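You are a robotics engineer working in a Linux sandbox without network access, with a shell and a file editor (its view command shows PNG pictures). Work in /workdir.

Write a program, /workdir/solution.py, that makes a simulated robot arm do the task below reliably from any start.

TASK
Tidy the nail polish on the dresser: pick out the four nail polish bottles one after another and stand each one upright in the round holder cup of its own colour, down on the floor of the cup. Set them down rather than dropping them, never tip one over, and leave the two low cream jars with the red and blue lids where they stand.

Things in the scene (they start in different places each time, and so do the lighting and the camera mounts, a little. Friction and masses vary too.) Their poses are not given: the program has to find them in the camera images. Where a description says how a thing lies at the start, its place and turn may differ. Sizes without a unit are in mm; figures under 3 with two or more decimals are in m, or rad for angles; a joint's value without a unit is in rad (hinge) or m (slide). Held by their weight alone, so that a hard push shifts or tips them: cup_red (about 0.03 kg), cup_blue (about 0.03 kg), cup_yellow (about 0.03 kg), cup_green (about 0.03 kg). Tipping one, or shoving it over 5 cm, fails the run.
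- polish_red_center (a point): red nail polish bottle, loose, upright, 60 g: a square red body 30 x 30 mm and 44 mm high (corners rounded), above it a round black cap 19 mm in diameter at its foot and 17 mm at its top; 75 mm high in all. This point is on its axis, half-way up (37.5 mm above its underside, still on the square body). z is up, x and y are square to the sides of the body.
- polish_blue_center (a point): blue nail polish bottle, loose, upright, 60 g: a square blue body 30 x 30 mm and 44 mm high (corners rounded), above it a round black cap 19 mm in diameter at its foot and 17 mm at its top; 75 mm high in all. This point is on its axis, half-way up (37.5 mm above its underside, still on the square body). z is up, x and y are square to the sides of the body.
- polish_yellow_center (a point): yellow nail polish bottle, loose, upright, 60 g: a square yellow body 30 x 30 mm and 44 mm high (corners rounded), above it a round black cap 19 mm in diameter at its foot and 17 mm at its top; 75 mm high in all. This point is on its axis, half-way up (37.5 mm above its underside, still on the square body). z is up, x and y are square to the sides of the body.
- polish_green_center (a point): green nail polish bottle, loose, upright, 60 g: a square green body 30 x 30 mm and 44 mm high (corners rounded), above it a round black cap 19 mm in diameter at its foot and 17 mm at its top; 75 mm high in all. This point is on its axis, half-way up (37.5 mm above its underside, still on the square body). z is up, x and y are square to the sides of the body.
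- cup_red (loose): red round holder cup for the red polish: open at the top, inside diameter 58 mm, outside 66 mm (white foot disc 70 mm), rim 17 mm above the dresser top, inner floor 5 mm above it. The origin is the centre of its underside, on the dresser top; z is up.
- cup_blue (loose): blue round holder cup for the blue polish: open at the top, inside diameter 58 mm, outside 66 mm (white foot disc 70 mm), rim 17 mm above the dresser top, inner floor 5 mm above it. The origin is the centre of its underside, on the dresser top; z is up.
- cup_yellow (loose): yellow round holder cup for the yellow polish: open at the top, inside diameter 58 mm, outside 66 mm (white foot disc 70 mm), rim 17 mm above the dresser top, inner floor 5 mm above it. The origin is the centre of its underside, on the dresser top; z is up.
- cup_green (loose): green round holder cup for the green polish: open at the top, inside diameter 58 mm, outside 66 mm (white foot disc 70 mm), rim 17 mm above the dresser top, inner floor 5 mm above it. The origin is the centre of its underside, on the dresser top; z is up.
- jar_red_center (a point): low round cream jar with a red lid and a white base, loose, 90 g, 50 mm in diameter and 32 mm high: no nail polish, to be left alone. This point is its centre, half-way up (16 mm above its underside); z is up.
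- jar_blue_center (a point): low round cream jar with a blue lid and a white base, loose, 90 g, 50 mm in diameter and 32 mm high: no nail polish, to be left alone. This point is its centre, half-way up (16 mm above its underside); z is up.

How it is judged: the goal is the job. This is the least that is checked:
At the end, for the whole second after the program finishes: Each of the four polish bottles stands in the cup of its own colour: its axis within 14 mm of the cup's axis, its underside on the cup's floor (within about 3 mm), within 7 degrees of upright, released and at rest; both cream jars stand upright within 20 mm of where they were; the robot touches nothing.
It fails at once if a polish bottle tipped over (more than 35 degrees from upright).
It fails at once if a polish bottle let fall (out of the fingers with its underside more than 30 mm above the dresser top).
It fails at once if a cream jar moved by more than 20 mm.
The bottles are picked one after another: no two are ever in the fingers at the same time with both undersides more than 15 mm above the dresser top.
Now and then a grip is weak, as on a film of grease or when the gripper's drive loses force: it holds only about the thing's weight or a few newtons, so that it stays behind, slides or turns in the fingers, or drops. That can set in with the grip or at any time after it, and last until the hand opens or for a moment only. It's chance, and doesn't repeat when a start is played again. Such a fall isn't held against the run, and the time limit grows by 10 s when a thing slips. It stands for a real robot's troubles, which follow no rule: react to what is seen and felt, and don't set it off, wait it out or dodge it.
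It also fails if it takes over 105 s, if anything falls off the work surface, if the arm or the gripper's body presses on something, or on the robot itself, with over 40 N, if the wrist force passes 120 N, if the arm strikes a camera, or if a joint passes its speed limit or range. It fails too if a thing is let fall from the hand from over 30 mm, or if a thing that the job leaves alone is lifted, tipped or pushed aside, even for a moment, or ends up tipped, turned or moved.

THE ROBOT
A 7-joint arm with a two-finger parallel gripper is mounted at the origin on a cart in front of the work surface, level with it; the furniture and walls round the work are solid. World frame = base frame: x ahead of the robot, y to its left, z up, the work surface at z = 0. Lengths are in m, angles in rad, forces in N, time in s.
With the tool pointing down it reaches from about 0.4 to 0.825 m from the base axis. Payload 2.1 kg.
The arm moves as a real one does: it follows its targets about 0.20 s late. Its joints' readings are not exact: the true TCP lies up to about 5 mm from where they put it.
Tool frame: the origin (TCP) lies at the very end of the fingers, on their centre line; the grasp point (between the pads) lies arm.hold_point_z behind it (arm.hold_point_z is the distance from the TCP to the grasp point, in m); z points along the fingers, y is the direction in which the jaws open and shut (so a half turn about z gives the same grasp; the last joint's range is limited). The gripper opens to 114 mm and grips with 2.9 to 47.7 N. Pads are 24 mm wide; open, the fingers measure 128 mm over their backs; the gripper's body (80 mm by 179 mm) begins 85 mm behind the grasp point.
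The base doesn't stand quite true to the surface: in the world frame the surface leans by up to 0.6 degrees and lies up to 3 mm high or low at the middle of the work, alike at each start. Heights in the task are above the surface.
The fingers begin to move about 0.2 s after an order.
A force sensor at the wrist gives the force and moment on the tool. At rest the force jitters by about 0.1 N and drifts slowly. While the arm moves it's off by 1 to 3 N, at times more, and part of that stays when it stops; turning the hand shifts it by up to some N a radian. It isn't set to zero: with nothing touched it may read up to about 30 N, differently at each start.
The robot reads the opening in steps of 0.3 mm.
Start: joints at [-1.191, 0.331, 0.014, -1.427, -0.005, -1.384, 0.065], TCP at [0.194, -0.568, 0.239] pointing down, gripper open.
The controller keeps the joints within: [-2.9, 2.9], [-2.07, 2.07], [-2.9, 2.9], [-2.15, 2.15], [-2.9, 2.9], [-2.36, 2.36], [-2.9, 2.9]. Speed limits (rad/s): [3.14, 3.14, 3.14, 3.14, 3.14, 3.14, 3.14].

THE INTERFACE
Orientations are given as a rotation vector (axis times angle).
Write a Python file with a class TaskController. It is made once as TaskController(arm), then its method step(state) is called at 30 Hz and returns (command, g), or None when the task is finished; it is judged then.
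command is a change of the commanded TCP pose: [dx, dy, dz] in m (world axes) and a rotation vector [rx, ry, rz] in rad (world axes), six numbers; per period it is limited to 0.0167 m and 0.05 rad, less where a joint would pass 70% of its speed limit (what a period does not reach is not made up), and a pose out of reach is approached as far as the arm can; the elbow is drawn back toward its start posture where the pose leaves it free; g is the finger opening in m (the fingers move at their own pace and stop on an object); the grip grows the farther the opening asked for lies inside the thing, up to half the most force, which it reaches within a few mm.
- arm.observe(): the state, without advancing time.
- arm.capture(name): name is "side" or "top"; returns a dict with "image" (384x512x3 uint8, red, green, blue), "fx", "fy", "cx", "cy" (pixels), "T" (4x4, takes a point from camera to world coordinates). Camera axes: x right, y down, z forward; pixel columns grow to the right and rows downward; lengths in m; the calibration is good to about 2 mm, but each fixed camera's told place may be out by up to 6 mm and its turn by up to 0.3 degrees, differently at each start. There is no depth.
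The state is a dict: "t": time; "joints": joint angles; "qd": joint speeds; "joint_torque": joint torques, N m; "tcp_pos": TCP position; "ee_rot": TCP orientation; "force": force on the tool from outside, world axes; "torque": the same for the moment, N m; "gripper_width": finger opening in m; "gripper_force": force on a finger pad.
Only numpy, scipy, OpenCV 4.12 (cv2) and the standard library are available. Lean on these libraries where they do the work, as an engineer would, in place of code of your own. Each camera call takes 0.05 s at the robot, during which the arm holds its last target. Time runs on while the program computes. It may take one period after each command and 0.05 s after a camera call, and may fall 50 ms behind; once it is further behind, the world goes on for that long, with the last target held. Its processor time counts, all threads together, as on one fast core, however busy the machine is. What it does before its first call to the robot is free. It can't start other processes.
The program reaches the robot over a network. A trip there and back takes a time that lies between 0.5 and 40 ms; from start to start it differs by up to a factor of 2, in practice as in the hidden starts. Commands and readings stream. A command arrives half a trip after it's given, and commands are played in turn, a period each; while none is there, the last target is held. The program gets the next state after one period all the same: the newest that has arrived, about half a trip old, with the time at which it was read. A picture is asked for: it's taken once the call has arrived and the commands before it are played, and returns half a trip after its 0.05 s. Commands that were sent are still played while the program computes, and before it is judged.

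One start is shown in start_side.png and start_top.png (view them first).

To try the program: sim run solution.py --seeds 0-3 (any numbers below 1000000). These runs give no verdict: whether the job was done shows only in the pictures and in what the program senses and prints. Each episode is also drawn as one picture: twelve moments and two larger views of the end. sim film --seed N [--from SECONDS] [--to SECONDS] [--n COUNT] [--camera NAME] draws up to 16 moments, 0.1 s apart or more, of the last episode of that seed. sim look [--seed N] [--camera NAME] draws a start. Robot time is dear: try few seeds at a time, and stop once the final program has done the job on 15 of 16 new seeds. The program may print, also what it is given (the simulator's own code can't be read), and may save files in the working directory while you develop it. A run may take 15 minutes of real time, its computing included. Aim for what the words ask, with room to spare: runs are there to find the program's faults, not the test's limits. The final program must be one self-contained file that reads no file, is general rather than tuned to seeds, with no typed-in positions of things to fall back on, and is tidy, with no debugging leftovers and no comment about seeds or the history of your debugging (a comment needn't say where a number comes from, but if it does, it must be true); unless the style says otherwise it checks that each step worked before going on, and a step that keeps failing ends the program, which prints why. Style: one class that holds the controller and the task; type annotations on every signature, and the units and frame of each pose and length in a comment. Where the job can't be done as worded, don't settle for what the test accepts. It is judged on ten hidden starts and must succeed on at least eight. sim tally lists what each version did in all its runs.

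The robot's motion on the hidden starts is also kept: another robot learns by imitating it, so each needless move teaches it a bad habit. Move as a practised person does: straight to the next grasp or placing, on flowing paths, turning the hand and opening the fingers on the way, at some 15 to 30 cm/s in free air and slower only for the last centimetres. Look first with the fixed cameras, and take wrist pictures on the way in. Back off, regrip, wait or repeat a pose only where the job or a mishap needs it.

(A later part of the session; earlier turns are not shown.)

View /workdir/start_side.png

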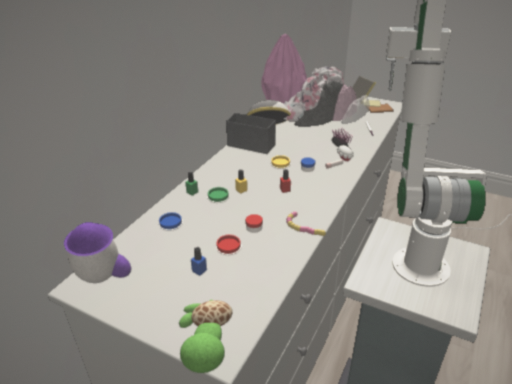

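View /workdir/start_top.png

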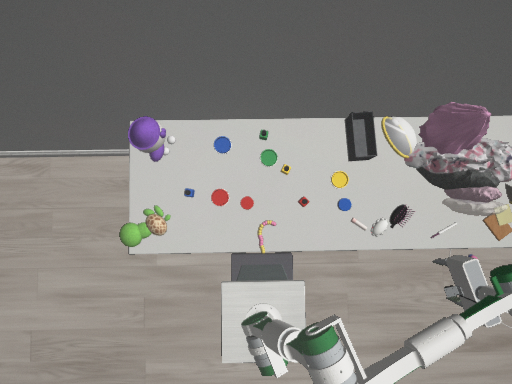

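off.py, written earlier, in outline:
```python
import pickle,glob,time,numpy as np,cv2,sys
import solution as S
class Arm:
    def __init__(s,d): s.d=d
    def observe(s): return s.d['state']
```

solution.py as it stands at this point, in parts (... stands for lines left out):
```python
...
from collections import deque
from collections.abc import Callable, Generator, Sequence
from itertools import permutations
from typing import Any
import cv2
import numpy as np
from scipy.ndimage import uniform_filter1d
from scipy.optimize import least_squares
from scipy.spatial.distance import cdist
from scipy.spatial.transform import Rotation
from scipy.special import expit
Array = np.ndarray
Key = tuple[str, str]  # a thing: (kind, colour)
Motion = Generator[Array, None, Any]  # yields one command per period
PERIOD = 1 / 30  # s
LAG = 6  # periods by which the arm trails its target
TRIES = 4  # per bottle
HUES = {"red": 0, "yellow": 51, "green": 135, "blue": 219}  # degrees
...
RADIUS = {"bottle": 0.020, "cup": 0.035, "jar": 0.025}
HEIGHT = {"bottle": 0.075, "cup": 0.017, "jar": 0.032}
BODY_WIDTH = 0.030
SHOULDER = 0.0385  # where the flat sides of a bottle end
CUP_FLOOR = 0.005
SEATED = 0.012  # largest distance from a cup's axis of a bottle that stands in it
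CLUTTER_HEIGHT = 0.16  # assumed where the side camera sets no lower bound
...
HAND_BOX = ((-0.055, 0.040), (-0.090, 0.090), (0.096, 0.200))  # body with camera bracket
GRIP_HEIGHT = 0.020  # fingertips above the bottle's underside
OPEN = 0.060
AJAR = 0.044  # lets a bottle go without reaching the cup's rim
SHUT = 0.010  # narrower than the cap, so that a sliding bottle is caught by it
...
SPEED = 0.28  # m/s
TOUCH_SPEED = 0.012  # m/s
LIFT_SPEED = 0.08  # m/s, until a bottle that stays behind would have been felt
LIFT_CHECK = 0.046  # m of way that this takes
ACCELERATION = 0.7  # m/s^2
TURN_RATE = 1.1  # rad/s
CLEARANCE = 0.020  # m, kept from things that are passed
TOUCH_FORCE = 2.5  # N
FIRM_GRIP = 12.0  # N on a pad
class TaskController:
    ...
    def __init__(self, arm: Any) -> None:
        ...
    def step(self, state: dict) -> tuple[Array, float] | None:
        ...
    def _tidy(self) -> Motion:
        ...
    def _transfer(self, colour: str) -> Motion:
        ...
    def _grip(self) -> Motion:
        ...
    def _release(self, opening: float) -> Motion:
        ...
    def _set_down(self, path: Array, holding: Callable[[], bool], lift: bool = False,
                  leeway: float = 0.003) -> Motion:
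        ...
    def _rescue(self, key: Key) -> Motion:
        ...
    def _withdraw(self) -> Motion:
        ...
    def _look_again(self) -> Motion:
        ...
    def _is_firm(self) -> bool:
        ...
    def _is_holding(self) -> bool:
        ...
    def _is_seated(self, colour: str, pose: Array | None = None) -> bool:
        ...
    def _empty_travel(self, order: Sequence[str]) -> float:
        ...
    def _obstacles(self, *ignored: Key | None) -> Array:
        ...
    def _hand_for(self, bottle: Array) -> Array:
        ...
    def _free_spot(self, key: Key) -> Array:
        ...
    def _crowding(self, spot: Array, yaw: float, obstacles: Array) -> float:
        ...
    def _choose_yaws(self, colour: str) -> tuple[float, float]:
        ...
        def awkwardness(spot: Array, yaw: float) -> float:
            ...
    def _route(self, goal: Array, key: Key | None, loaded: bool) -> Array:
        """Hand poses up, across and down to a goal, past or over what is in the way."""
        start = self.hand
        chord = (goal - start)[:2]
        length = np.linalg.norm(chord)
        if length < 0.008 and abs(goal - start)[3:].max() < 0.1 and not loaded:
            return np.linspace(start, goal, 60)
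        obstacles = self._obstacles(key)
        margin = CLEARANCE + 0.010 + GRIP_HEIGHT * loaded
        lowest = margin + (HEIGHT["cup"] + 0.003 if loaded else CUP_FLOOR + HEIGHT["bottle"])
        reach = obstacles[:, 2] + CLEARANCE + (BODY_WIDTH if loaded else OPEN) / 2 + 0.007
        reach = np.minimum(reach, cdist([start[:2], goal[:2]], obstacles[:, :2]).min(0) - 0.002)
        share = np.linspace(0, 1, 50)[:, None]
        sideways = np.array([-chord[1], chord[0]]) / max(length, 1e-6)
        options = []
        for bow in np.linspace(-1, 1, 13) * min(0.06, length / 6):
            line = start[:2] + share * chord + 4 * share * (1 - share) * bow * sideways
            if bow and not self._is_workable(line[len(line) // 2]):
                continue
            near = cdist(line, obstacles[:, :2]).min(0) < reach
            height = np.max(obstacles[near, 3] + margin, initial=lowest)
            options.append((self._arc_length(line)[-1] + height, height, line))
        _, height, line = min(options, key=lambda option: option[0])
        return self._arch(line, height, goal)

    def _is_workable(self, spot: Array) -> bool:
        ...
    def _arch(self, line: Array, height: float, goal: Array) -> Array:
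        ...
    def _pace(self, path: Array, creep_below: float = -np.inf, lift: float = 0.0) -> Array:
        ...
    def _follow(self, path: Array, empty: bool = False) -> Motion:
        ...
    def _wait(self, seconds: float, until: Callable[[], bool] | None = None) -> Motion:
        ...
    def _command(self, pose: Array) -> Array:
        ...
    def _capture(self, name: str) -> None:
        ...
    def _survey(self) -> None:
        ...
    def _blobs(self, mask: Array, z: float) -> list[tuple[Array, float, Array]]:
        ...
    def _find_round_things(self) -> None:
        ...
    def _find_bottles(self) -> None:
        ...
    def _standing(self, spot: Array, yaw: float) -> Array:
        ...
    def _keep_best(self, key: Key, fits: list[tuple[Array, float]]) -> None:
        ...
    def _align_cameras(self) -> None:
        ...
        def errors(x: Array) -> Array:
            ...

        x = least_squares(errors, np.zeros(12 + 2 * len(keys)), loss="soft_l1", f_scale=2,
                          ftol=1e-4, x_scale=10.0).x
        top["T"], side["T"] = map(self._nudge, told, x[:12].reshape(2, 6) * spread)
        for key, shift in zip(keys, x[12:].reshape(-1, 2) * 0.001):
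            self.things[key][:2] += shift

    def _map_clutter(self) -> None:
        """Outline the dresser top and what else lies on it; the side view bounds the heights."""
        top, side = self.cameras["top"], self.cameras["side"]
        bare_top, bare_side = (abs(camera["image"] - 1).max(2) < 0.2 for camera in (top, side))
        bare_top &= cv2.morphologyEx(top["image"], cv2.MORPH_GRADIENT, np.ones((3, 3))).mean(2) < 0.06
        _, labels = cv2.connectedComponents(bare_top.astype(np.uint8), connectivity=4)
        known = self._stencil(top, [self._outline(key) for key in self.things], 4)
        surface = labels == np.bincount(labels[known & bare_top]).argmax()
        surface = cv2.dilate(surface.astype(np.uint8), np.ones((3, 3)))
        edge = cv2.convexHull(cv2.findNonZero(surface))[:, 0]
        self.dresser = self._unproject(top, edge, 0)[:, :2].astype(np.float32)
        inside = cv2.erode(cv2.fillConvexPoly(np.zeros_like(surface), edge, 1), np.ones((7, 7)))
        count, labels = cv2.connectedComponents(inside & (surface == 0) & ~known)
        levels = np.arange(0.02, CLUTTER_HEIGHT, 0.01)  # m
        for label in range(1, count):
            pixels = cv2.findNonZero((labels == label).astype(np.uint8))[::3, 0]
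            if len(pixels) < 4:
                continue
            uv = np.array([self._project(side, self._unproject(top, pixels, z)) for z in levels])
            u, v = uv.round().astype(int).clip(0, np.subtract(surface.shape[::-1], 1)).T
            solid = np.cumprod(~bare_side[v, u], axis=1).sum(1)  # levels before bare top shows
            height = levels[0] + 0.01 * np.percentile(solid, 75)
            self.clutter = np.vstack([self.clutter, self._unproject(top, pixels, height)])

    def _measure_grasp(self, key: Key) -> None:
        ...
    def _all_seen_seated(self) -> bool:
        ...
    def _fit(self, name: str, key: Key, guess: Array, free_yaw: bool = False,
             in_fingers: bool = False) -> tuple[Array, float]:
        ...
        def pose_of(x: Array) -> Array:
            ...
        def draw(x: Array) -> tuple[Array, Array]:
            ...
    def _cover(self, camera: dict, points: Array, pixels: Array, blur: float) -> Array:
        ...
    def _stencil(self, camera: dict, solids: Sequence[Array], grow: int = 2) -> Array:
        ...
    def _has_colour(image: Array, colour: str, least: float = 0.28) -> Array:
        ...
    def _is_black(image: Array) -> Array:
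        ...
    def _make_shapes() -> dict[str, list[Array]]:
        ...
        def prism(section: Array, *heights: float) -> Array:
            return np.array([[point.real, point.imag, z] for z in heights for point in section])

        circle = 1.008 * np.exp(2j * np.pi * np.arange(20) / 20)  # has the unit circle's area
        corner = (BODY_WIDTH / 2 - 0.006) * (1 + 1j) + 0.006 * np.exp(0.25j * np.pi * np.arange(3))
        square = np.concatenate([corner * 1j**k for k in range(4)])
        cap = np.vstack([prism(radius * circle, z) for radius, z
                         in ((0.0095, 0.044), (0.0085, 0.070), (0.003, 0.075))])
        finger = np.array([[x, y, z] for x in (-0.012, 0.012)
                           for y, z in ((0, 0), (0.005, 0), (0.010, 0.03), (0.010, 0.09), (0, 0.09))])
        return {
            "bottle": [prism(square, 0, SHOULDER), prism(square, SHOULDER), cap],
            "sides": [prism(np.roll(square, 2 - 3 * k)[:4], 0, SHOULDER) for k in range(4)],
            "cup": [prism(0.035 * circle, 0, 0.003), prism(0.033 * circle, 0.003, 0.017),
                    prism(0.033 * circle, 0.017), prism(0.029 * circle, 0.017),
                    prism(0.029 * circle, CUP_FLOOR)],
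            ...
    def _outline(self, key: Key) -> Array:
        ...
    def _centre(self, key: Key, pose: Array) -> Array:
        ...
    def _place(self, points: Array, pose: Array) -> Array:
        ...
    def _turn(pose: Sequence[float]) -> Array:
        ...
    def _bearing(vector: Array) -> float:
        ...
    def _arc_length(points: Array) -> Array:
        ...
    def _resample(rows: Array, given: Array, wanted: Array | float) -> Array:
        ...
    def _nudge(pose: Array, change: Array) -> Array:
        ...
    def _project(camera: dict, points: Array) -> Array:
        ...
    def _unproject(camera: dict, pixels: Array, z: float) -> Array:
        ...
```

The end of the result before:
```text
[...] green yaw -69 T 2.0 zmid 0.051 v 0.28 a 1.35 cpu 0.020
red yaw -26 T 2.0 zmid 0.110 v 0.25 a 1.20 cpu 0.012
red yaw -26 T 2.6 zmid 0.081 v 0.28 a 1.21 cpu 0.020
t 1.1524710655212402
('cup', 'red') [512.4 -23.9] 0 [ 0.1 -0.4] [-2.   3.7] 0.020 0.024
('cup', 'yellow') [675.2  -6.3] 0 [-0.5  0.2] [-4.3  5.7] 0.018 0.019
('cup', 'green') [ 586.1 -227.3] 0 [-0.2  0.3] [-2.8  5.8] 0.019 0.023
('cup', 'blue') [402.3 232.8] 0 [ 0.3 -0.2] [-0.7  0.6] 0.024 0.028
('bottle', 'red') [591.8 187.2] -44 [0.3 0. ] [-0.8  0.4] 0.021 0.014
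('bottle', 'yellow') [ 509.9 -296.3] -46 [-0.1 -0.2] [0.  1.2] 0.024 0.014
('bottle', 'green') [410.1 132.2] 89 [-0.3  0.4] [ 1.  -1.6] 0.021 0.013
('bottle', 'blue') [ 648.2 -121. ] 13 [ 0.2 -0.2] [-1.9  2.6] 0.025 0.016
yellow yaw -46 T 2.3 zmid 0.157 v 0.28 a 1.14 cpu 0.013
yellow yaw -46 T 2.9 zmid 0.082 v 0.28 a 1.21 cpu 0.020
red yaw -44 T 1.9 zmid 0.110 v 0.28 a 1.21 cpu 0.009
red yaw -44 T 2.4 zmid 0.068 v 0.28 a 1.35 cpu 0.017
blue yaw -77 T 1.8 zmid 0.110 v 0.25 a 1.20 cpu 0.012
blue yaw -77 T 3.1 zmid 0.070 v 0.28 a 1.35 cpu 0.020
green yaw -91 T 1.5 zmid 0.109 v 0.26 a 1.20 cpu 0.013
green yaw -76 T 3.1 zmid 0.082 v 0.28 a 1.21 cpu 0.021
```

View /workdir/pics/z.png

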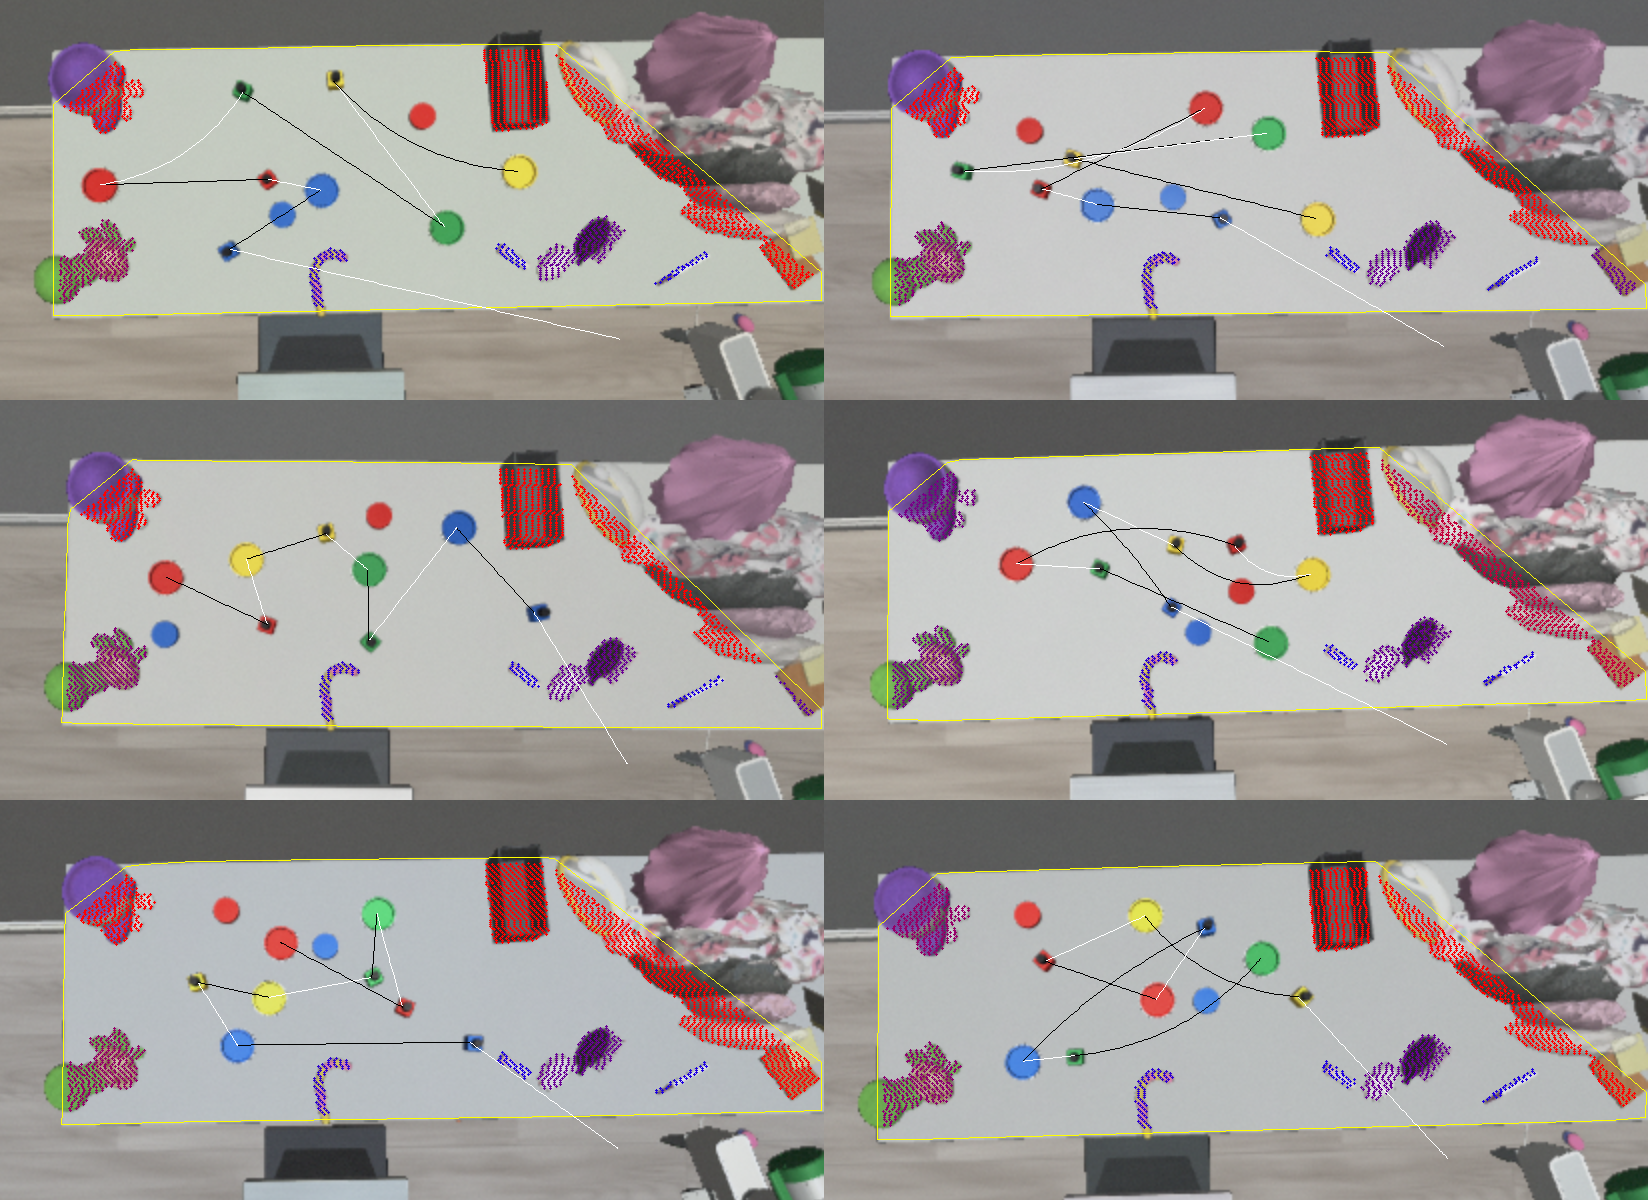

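```bash
cd /workdir; cat > e2.py <<'E'
exec(open('ed.py').read())
R("min(0.06, length / 6)","min(0.06, length / 4)")
R('''[prism(0.035 * circle, 0, 0.003), prism(0.033 * circle, 0.003, 0.017),
                    prism(0.033 * circle, 0.017), prism(0.029 * circle, 0.017),
                    prism(0.029 * circle, CUP_FLOOR)]''','''[prism(0.033 * circle, 0.002, 0.017), prism(0.033 * circle, 0.017),
                    prism(0.029 * circle, 0.017), prism(0.029 * circle, CUP_FLOOR)]''')
i=s.index("        bare_top, bare_side =");j=s.index("        edge = cv2.convexHull(cv2.findNon")
s=s[:i]+'''        surface, bare_side = self._bare_surface(top), self._bare_surface(side) > 0
        known = self._stencil(top, [self._outline(key) for key in self.things], 4)
'''+s[j:]
R('''    def _map_clutter(''','''    def _bare_surface(self, camera: dict) -> Array:
        """Mask (0 or 1) of the even white area that surrounds the things."""
        square = np.ones((3, 3))
        even = ((abs(camera["image"] - 1).max(2) < 0.2)
                & (cv2.morphologyEx(camera["image"], cv2.MORPH_GRADIENT, square).mean(2) < 0.06))
        _, labels = cv2.connectedComponents(even.astype(np.uint8), connectivity=4)
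        around = self._stencil(camera, [self._outline(key) for key in self.things], 6)
        surface = labels == np.bincount(labels[around & even]).argmax()
        return cv2.dilate(surface.astype(np.uint8), square)

    def _map_clutter(''')
W()
E
python3 e2.py; OMP_NUM_THREADS=1 python3 off.py | grep -v jar | cut -c1-90 | grep -v yaw
cat > dbg_tail.py <<'E'

import pickle,time
_Base=TaskController
class TaskController(_Base):
    def __init__(s,arm):
        s.log=[];s.ims=[];s.ev=[];s.fn='data/r%d.pkl'%time.time_ns();print(s.fn)
        np.set_printoptions(precision=1,suppress=True)
        class A:
            observe=staticmethod(arm.observe)
            def capture(_,n):
                c=arm.capture(n);s.ims.append((n,dict(c),s.state,s.hand.copy()));return c
        super().__init__(A())
    def step(s,st):
        r=super().step(st);s.log.append((st,s.hand.copy(),s.opening))
        if r is None: pickle.dump((s.log,s.ims),open(s.fn,'wb'))
        return r
    def _measure_grasp(s,key):
        b=s.things[key].copy();super()._measure_grasp(key)
        print('%.1f'%s.state['t'],key[1],b[:2]*1e3,'yaw %.0f'%np.degrees(s.hand[3]),'shift',(s.things[key]-b)[:2]*1e3,'off',s.offset*1e3,'err',(s.state['tcp_pos']-s.hand[:3])*1e3)
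    def _release(s,o):
        print('  %.1f release z %.1f w %.1f f %.1f'%(s.state['t'],s.hand[2]*1e3,s.state['gripper_width']*1e3,s.state['gripper_force']))
        if not s._is_firm(): pickle.dump((s.log,s.ims),open(s.fn,'wb'))
        yield from super()._release(o)
    def _tidy(s):
        yield from super()._tidy()
        t=s.state['t'];c0={c:s.things['cup',c].copy() for c in HUES}
        yield from s._follow(s._route(s.home,None,loaded=False),empty=True)
        yield from s._wait(.3)
        s._capture('top');s._capture('side')
        for c in HUES:
            p,m=s._fit('top',('bottle',c),s.things['bottle',c],True);print('  END %.1f'%t,c,(p-c0[c])[:2]*1e3,'%.3f'%m,end='')
        print()
E
cat solution.py dbg_tail.py > dbg.py; sim run dbg.py --seeds 0-3
```

View /workdir/pics/z.png

```text
t 1.4022364616394043
('cup', 'red') [509.4 419.8] 0 [ 0.2 -0.6] [-0.6  1. ] 0.023 0.036
('cup', 'yellow') [ 520.6 -379.9] 0 [ 0.1 -0.1] [-1.   1.9] 0.019 0.015
('cup', 'green') [ 416.8 -238. ] 0 [-0.1  0.1] [ 0.3 -0.6] 0.016 0.028
('cup', 'blue') [491.5  -1.4] 0 [ 0.1 -0.4] [-1.1  2.4] 0.020 0.024
('bottle', 'red') [514.2  99.3] 33 [-0.1  0.4] [ 0.8 -1.7] 0.020 0.021
('bottle', 'yellow') [701.3 -31.1] 7 [-0.1  0.1] [ 0.6 -1. ] 0.022 0.048
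('bottle', 'green') [682.9 144.3] 66 [0.3 0.1] [-0.7  0. ] 0.020 0.026
('bottle', 'blue') [381.6 174.7] 32 [-0.5  0.4] [ 1.9 -2.8] 0.021 0.019
t 0.9811244010925293
('cup', 'red') [ 665.1 -111.5] 0 [ 0.2 -0.2] [-1.1  1.7] 0.021 0.030
('cup', 'yellow') [ 445.8 -325.2] 0 [0.1 0.1] [ 0.2 -1.2] 0.020 0.018
('cup', 'green') [ 614.2 -233.5] 0 [0.2 0.1] [-0.6  0.1] 0.021 0.025
('cup', 'blue') [478.9 101.8] 0 [ 0.1 -0.4] [-0.7  1.7] 0.024 0.031
('bottle', 'red') [511.1 208.9] -24 [-0.3  0.2] [ 0.8 -0.8] 0.023 0.018
('bottle', 'yellow') [569.2 146.4] 72 [0.  0.1] [-0.  -0.2] 0.029 0.020
('bottle', 'green') [547.9 360.7] 75 [-0.  -0.2] [-0.1  0.3] 0.021 0.019
('bottle', 'blue') [ 449.8 -138.2] 29 [-0.2  0.2] [ 1.3 -2.3] 0.023 0.019
t 1.6099839210510254
('cup', 'red') [545.  318.3] 0 [ 0.  -0.4] [-0.4  0.8] 0.021 0.038
('cup', 'yellow') [580.1 165.1] 0 [ 0.3 -0.2] [-1.  1.] 0.017 0.022
('cup', 'green') [562.1 -70.2] 0 [-0.  -0.3] [-0.5  1.3] 0.017 0.031
('cup', 'blue') [ 643.8 -242.4] 0 [ 0.1 -0.1] [-0.7  0.9] 0.018 0.037
('bottle', 'red') [455.8 122.8] 70 [-0.2  0.4] [ 1.3 -2.1] 0.020 0.021
('bottle', 'yellow') [631.3  11.9] 14 [0.2 0.3] [-0.2 -1. ] 0.024 0.018
('bottle', 'green') [425.  -72.1] 45 [-0.3  0.2] [ 1.3 -2. ] 0.012 0.018
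('bottle', 'blue') [ 481.4 -389.8] 15 [-0.1  0. ] [ 0.6 -1. ] 0.021 0.017
t 1.8824851512908936
('cup', 'red') [569.  258.7] 0 [ 0.1 -0.3] [-0.6  0.8] 0.022 0.040
('cup', 'yellow') [ 532.8 -318.4] 0 [ 0.  -0.1] [-0.6  1.7] 0.018 0.024
('cup', 'green') [ 402.2 -231.6] 0 [-0.1 -0. ] [ 0.3 -0.1] 0.018 0.029
('cup', 'blue') [687.  123.9] 0 [ 0.1 -0.2] [-0.8  0.9] 0.023 0.037
('bottle', 'red') [ 594.  -170.5] 18 [-0.   0.1] [ 0.3 -0.7] 0.019 0.021
('bottle', 'yellow') [596.3 -52.9] -12 [0.  0.1] [ 0.1 -0.5] 0.022 0.020
('bottle', 'green') [554.2  94.3] 68 [0.  0.4] [ 0.5 -1.3] 0.020 0.017
('bottle', 'blue') [475.9 -41.9] 52 [-0.5  0.2] [ 0.7 -0.8] 0.019 0.021
t 1.2619595527648926
('cup', 'red') [608.6  82.7] 0 [-0.1 -0.5] [-0.7  1.9] 0.021 0.037
('cup', 'yellow') [501.7 106.9] 0 [ 0.2 -0.2] [-0.5  0.7] 0.022 0.028
('cup', 'green') [ 663.2 -108.9] 0 [ 0.1 -0.2] [-0.9  1.7] 0.022 0.033
('cup', 'blue') [410. 169.] 0 [ 0.1 -0.2] [-0.3  0.6] 0.021 0.036
('bottle', 'red') [ 478.2 -155.4] -26 [-0.1  0.2] [ 0.8 -1.6] 0.024 0.022
('bottle', 'yellow') [533.8 243.7] 17 [-0.   0.5] [ 0.7 -1.5] 0.025 0.020
('bottle', 'green') [538.  -96.6] 21 [0.1 0.2] [-0.  -0.8] 0.028 0.023
('bottle', 'blue') [ 407.4 -285.5] 81 [-0.2  0.1] [ 0.7 -1.4] 0.031 0.024
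t 1.329456090927124
('cup', 'red') [513.8 -25.2] 0 [-0.  -0.2] [-0.4  1.2] 0.022 0.027
('cup', 'yellow') [676.  -7.] 0 [ 0.  -0.4] [-1.5  2.6] 0.019 0.020
('cup', 'green') [ 587.2 -227.8] 0 [-0. -0.] [-0.3  0.8] 0.022 0.026
('cup', 'blue') [404.2 231.2] 0 [ 0.2 -0.1] [-0.4  0.3] 0.024 0.032
('bottle', 'red') [593.6 185.6] -44 [0.  0.2] [ 0.2 -0.5] 0.021 0.014
('bottle', 'yellow') [ 511.4 -297.5] -46 [-0.1  0.1] [ 1.  -1.7] 0.024 0.013
('bottle', 'green') [411.8 130.8] 89 [-0.3  0.5] [ 1.2 -2.2] 0.021 0.012
('bottle', 'blue') [ 649.8 -122.4] 13 [0.1 0. ] [-0.2 -0. ] 0.025 0.015
seed 0: ran (30.83 s, 0.72 s of it while the program computed)
  peaks (forces smoothed over 0.04 s; joint_speed as a share of its limit): {'wrist_N': 8.94, 'joint_speed': 0.45}
  printed:
    data/r1799188113018443406.pkl
    4.0 blue [ 481.4 -389.8] yaw -165 shift [ 0.5 -1.7] off [-0.4  1.6] err [-0.9 -1.4 -0.5]
      7.4 release z 22.7 w 30.0 f 23.8
    10.4 green [425.  -72.1] yaw -45 shift [3.4 3.4] off [-5.1  0.1] err [-2.  -0.4 -1. ]
      12.9 release z 23.0 w 30.0 f 23.8
    15.4 yellow [631.3  11.9] yaw -76 shift [-0.6 -0.2] off [-4.7  0.1] err [-0.6 -0.2  0.4]
      17.9 release z 25.3 w 30.0 f 23.8
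    20.8 red [455.8 122.8] yaw -20 shift [0.8 2.1] off [-4.7 -0.8] err [-1.  -0.7  0.2]
      23.8 release z 24.0 w 30.0 f 23.8
    Done: each bottle is seen standing in its cup.
      END 25.1 red [1.5 6.4] 0.023  END 25.1 yellow [0.7 1.6] 0.023  END 25.1 green [ 0.4 -0.2] 0.022  END 25.1 blue [4.8 2.2] 0.018
seed 1: ran (31.49 s, 0.53 s of it while the program computed)
  peaks (forces smoothed over 0.04 s; joint_speed as a share of its limit): {'wrist_N': 11.05, 'joint_speed': 0.63}
  printed:
    data/r1799188113192911567.pkl
    4.8 blue [381.6 174.7] yaw -58 shift [4.8 2.9] off [-4.4 -2.7] err [0.8 0.2 0.2]
      7.6 release z 25.0 w 30.0 f 23.8
    10.0 red [514.2  99.3] yaw -57 shift [-0.6 -0.4] off [-4.1 -2.4] err [0.1 0.6 0.9]
      13.2 release z 24.9 w 30.0 f 23.8
    16.3 green [682.9 144.3] yaw -24 shift [0.5 1.1] off [-3.4 -3.8] err [-0.8 -0.2 -0.6]
      19.7 release z 27.7 w 29.7 f 23.8
    22.9 yellow [701.3 -31.1] yaw 7 shift [-0.1  1.3] off [-2.7 -4.6] err [-0.8 -1.7  0.5]
      26.2 release z 28.2 w 30.0 f 23.8
    Done: each bottle is seen standing in its cup.
      END 27.5 red [-1.2  1.8] 0.029  END 27.5 yellow [ 0.9 -1. ] 0.024  END 27.5 green [ 2.9 -1.8] 0.018  END 27.5 blue [ 1.2 -0.8] 0.040
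seed 2: ran (30.96 s, 0.71 s of it while the program computed)
  peaks (forces smoothed over 0.04 s; joint_speed as a share of its limit): {'wrist_N': 11.99, 'joint_speed': 0.42}
  printed:
    data/r1799188113001010417.pkl
    4.5 blue [475.9 -41.9] yaw -38 shift [4.9 6.3] off [-4.5 -5.8] err [-1.5 -0.9 -2. ]
      7.7 release z 21.0 w 30.0 f 23.9
    10.4 yellow [596.3 -52.9] yaw -12 shift [-0.1 -0.7] off [-5.1 -5.1] err [-1.4 -0.1 -0.7]
      13.3 release z 25.8 w 30.3 f 23.7
    16.5 red [ 594.  -170.5] yaw -72 shift [3. 1.] off [-7.9 -4.1] err [-1.2 -0.8 -0.8]
      20.2 release z 23.1 w 30.0 f 23.8
    22.8 green [554.2  94.3] yaw -112 shift [ 0.9 -0.4] off [-8.4 -3.7] err [-1.2  0.1 -0.1]
      25.9 release z 27.1 w 30.0 f 23.6
    Done: each bottle is seen standing in its cup.
      END 27.2 red [-0.5  2.4] 0.036  END 27.2 yellow [-0.2 -2.7] 0.025  END 27.2 green [-1.2 -4.1] 0.018  END 27.2 blue [2.2 4.5] 0.024
seed 3: ran (33.28 s, 0.42 s of it while the program computed)
  peaks (forces smoothed over 0.04 s; joint_speed as a share of its limit): {'wrist_N': 14.3, 'joint_speed': 0.41}
  printed:
    data/r1799188113057361778.pkl
    3.9 blue [ 449.8 -138.2] yaw -61 shift [0.9 0.5] off [-0.8 -0.5] err [-2.8 -0.5 -0.8]
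      6.9 release z 23.2 w 30.0 f 23.8
    9.5 red [511.1 208.9] yaw -24 shift [0.6 1.4] off [-0.2 -2.1] err [-1.5  0.1  0.3]
      13.2 release z 25.3 w 30.0 f 23.8
    16.9 green [547.9 360.7] yaw -15 shift [-0.  -0.2] off [-0.2 -2. ] err [ 0.4 -1.8 -0.2]
      21.3 release z 26.3 w 30.0 f 23.8
    24.6 yellow [569.2 146.4] yaw -108 shift [ 5.2 -1.7] off [-3.5 -0.1] err [-0.9 -1.2 -1.1]
      28.2 release z 26.4 w 30.0 f 23.8
    Done: each bottle is seen standing in its cup.
      END 29.6 red [ 2.8 -2.3] 0.022  END 29.6 yellow [ 0.2 -7.5] 0.029  END 29.6 green [ 6.4 -2.2] 0.034  END 29.6 blue [1.2 3.7] 0.025
seed 0 drawn, picture: /workdir/pics/film_11_0.png
seed 1 drawn, picture: /workdir/pics/film_11_1.png
seed 2 drawn, picture: /workdir/pics/film_11_2.png
seed 3 drawn, picture: /workdir/pics/film_11_3.png
4 run
```

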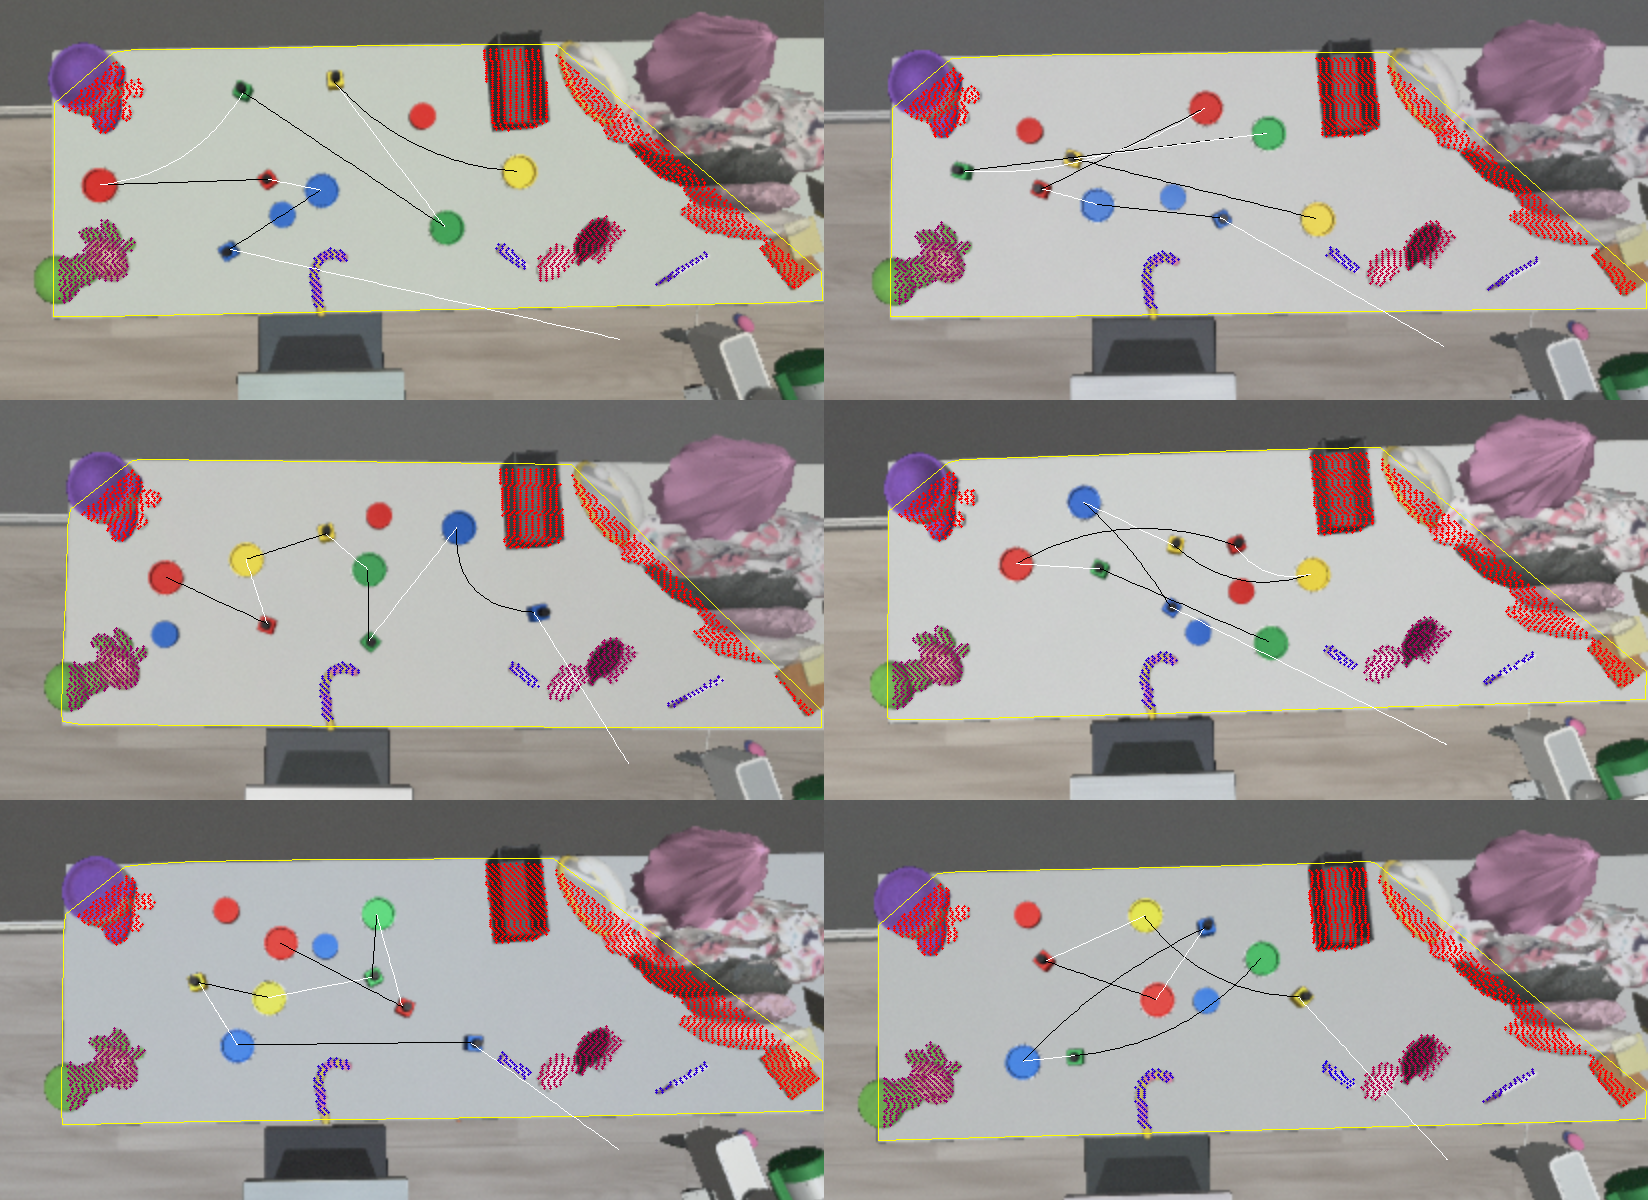

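```bash
cd /workdir; cat > an.py <<'E'
from off import *
rows=[]
for f in sys.argv[1:]:
    log,ims=pickle.load(open(f,'rb'))
    a=Arm(dict(top=ims[0][1],side=ims[1][1],state=ims[0][2]));c=S.TaskController(a);c._survey()
    a.d=dict(top=ims[-2][1],side=ims[-1][1]);c._capture('top');c._capture('side');row=[];print(f)
    old=dict(c.things)
    for k in S.HUES: c.things['bottle',k]=c._standing(c.things['cup',k][:2],0)
    caps=np.array([p for p,s,b in c._blobs(c._is_black(c.cameras['top']['image']),.066) if .01<s<.034])
    def crop(cam,im,p,r):
        u,v=c._project(cam,p[None])[0].round().astype(int);return cv2.resize(im[v-r:v+r+1,u-r:u+r+1,::-1],(160,160),interpolation=2)
    for k in S.HUES:
        cup=old['cup',k];d=caps[:,:2]-cup[:2];print(' ',k,'cap',d[np.linalg.norm(d,axis=1).argmin()]*1e3,'cup moved',(c._fit('top',('cup',k),cup)[0]-cup)[:2]*1e3,end='')
        row+=[crop(c.cameras[n],a.d[n]['image'],cup[:3]+[0,0,z],r) for n,z,r in(('top',.01,12),('side',.03,22))]
    print()
    g=[x for x in ims[2:] if x[0]=='side'][:4]
    row+=[crop(c.cameras['side'],x[1]['image'],x[3][:3]+[0,0,.02],25) for x in g]
    rows.append(np.hstack(row))
cv2.imwrite('pics/z.png',np.vstack(rows))
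E
OMP_NUM_THREADS=1 python3 an.py data/r*.pkl
python3 - <<'E'
import pickle,glob,numpy as np
from scipy.spatial.transform import Rotation as R
np.set_printoptions(precision=1,suppress=True,linewidth=220)
for f in sorted(glob.glob('/workdir/data/r*.pkl')):
    log,ims=pickle.load(open(f,'rb'));F=np.array([l[0]['force'][2] for l in log]);print(f)
    for i in range(1,len(log)):
        if log[i][2]==.044 and log[i-1][2]==.01:
            d=np.array([min(F[j-1:j+1])-np.median(F[j-14:j+1]) for j in range(i-40,i)])
            j=i
            while log[j][2]!=.06:j-=1
            j+=18
            e=lambda j,k:(log[j][0]['tcp_pos']-log[k][1][:3])*1e3
            print('noise %.1f'%d[:-7].max(),F[i-5:i+10]-F[i-10],'pick err',e(j,j-8),'place err',e(i,i),e(i+10,i),e(i+14,i),np.degrees(R.from_rotvec(log[i][0]['ee_rot']).apply([0,0,1])[:2]))
E
```

View /workdir/pics/z.png

```text
data/r1799188113001010417.pkl
  red cap [0. 5.] cup moved [ 0.  -0.6]  yellow cap [-1.6 -1.9] cup moved [ 0.  -0.3]  green cap [-1.1 -3.1] cup moved [-0.1  0. ]  blue cap [1.  3.8] cup moved [ 0.2 -0.2]
data/r1799188113018443406.pkl
  red cap [1.3 5.2] cup moved [-0.  -0.6]  yellow cap [-1.3 -0.5] cup moved [ 0.3 -0.2]  green cap [-1.   0.2] cup moved [ 0.1 -0.3]  blue cap [3.8 3.3] cup moved [-0.1  0.1]
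data/r1799188113057361778.pkl
  red cap [ 1.4 -2.3] cup moved [ 0.  -0.2]  yellow cap [-0.4 -6.9] cup moved [0.1 0.1]  green cap [ 5.9 -1.8] cup moved [0.3 0. ]  blue cap [0.7 2.6] cup moved [ 0.1 -0.4]
data/r1799188113192911567.pkl
  red cap [-2.1 -0.2] cup moved [ 0.4 -1. ]  yellow cap [ 0.4 -0.1] cup moved [ 0.2 -0.4]  green cap [ 2.8 -1.1] cup moved [-0. -0.]  blue cap [ 0.2 -1.3] cup moved [ 0.7 -0.3]
/workdir/data/r1799188113001010417.pkl
noise 0.7 [0.3 3.  2.6 5.2 6.4 8.  8.8 8.7 8.6 8.3 8.2 7.7 1.7 0.4 0.3] pick err [-1.8 -1.2 -2. ] place err [ 0.8  1.1 -0. ] [ 0.6  1.7 -1.9] [-0.5  1.2 -2.1] [-0.1 -0.4]
noise 0.8 [-0.1 -0.5 -0.3  3.3  3.8  5.6  7.5  7.8  7.3  7.2  7.   7.   2.2 -0.5  0.5] pick err [-1.4 -0.1 -0.7] place err [-1.8  0.5 -0. ] [ 0.5 -0.9 -1.2] [-1.9  0.4 -1.3] [ 0.1 -0.3]
noise 1.0 [ 0.5  0.3  2.3  3.5  5.4  7.1  8.4  9.4  9.7 10.3 10.7 11.   2.4 -0.2  0.8] pick err [-1.2 -0.8 -0.8] place err [-0.8  0.4 -0. ] [-0.7  0.3 -1.5] [-1.6 -0.  -2. ] [-0.3  0.1]
noise 0.7 [ 0.1  0.2 -0.   2.7  6.6  9.8 12.2 12.1 12.4 12.5 12.5 12.5  2.3 -0.5  0.7] pick err [-1.2  0.1 -0.1] place err [-1.4 -0.2 -0. ] [ 0.7 -1.4 -0.9] [-2.   0.3 -0.9] [-0.3  0. ]
/workdir/data/r1799188113018443406.pkl
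noise 0.6 [-0.8 -0.7  1.2  2.8  4.1  4.7  6.   5.9  4.7  4.4  4.2  3.9  0.7  0.2 -0.2] pick err [-0.8 -1.4 -0.5] place err [ 0.7  1.6 -0. ] [-0.1 -3.  -1.4] [-3.3 -4.9 -1.3] [-0.3  0. ]
noise 1.5 [ 0.4 -0.   0.1  3.7  6.8  8.2  9.7  9.5  9.   8.6  8.4  8.2  1.3  0.5  0.6] pick err [-2.  -0.4 -1. ] place err [-2.  -0.5 -0. ] [-0.9 -0.2 -1.5] [-2.3  0.  -1.6] [-0.1 -0.3]
noise 0.4 [0.6 0.8 0.8 5.1 3.4 6.2 7.2 7.2 7.3 6.9 7.  6.8 1.  0.7 1.4] pick err [-0.6 -0.2  0.4] place err [-0.5 -0.4 -0. ] [ 0.4  0.  -0.5] [-1.7 -0.6 -0.5] [-0.3 -0.2]
noise 0.6 [-0.1 -0.5  1.5  5.1  7.1  8.8 10.   9.4  8.7  8.3  7.4  6.5  0.2 -0.4 -0.5] pick err [-1.  -0.7  0.3] place err [-1.  -0.4 -0. ] [-2.2 -1.1 -1.2] [-3.1 -1.7 -1.1] [ 0.3 -0.2]
/workdir/data/r1799188113057361778.pkl
noise 0.5 [ 0.1  0.3  1.5  6.6  9.  12.  13.2 11.8 10.4  9.4  8.6  7.9  0.6 -0.1  0.4] pick err [-2.8 -0.5 -0.8] place err [-1.3 -0.8 -0. ] [-1.7 -0.9 -1.3] [-3.5 -1.5 -1. ] [-0.2 -0.3]
noise 1.0 [-0.3 -0.2  2.2  2.6  3.3  5.   6.   5.9  6.1  6.4  6.6  6.8  0.9 -0.5  0.7] pick err [-1.5  0.1  0.3] place err [-0.9  0.3 -0. ] [ 0.6  0.2 -1. ] [-2.7  0.5 -1.2] [-0.  -0.3]
noise 0.8 [ 0.4  0.4  0.3  3.8  3.7  6.5  8.6 10.  10.8 11.2 11.1 10.9  1.8 -0.4  1.7] pick err [ 0.4 -1.8 -0.2] place err [ 0.6 -1.3 -0. ] [ 0.3 -0.9 -2.3] [-0.6 -1.6 -2.5] [-0.3 -0.2]
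noise 0.6 [ 0.3  0.3  2.8  5.8  7.8  9.5 11.3 12.6 13.4 14.5 15.3 15.4  1.3 -0.7  1.1] pick err [-0.9 -1.2 -1.1] place err [-0.9 -1.7 -0. ] [-1.5 -1.6 -2.4] [-1.4 -1.5 -2.8] [-0.3  0. ]
/workdir/data/r1799188113192911567.pkl
noise 0.7 [ 0.4  0.3  0.8  4.6  7.1  8.8  9.9 10.  10.2 10.8 11.  11.3  1.2 -0.1  1.8] pick err [0.8 0.2 0.2] place err [ 1.1  0.5 -0. ] [ 3.   0.8 -1.1] [-0.5  0.5 -0.9] [-0.2 -0.2]
noise 1.4 [ 0.4  0.4  2.4  4.2  5.5  6.9  8.2  7.5  7.1  7.   6.9  6.6  0.6 -0.3  1. ] pick err [0.  0.7 0.9] place err [ 0.1  0.5 -0. ] [ 0.1  0.6 -0.5] [-0.8 -0.3 -0.6] [-0.2 -0.3]
noise 0.7 [-0.1 -0.   0.2  4.8  9.3 11.2 12.2 11.2 11.4 11.6 11.7 11.5  0.7  0.4  1.1] pick err [-0.8 -0.2 -0.6] place err [-0.7  0.7 -0. ] [ 0.9 -0.  -1.1] [-1.8  1.4 -1. ] [-0.  -0.3]
noise 1.6 [-0.  -0.1 -0.1  3.5  3.1  4.3  5.4  5.6  6.   6.1  6.6  6.5  0.5 -0.5  0.6] pick err [-0.8 -1.7  0.5] place err [-0.5 -0.9 -0. ] [ 0.5 -1.7 -1. ] [-1.9 -0.1 -1.2] [ 0.1 -0.3]
```

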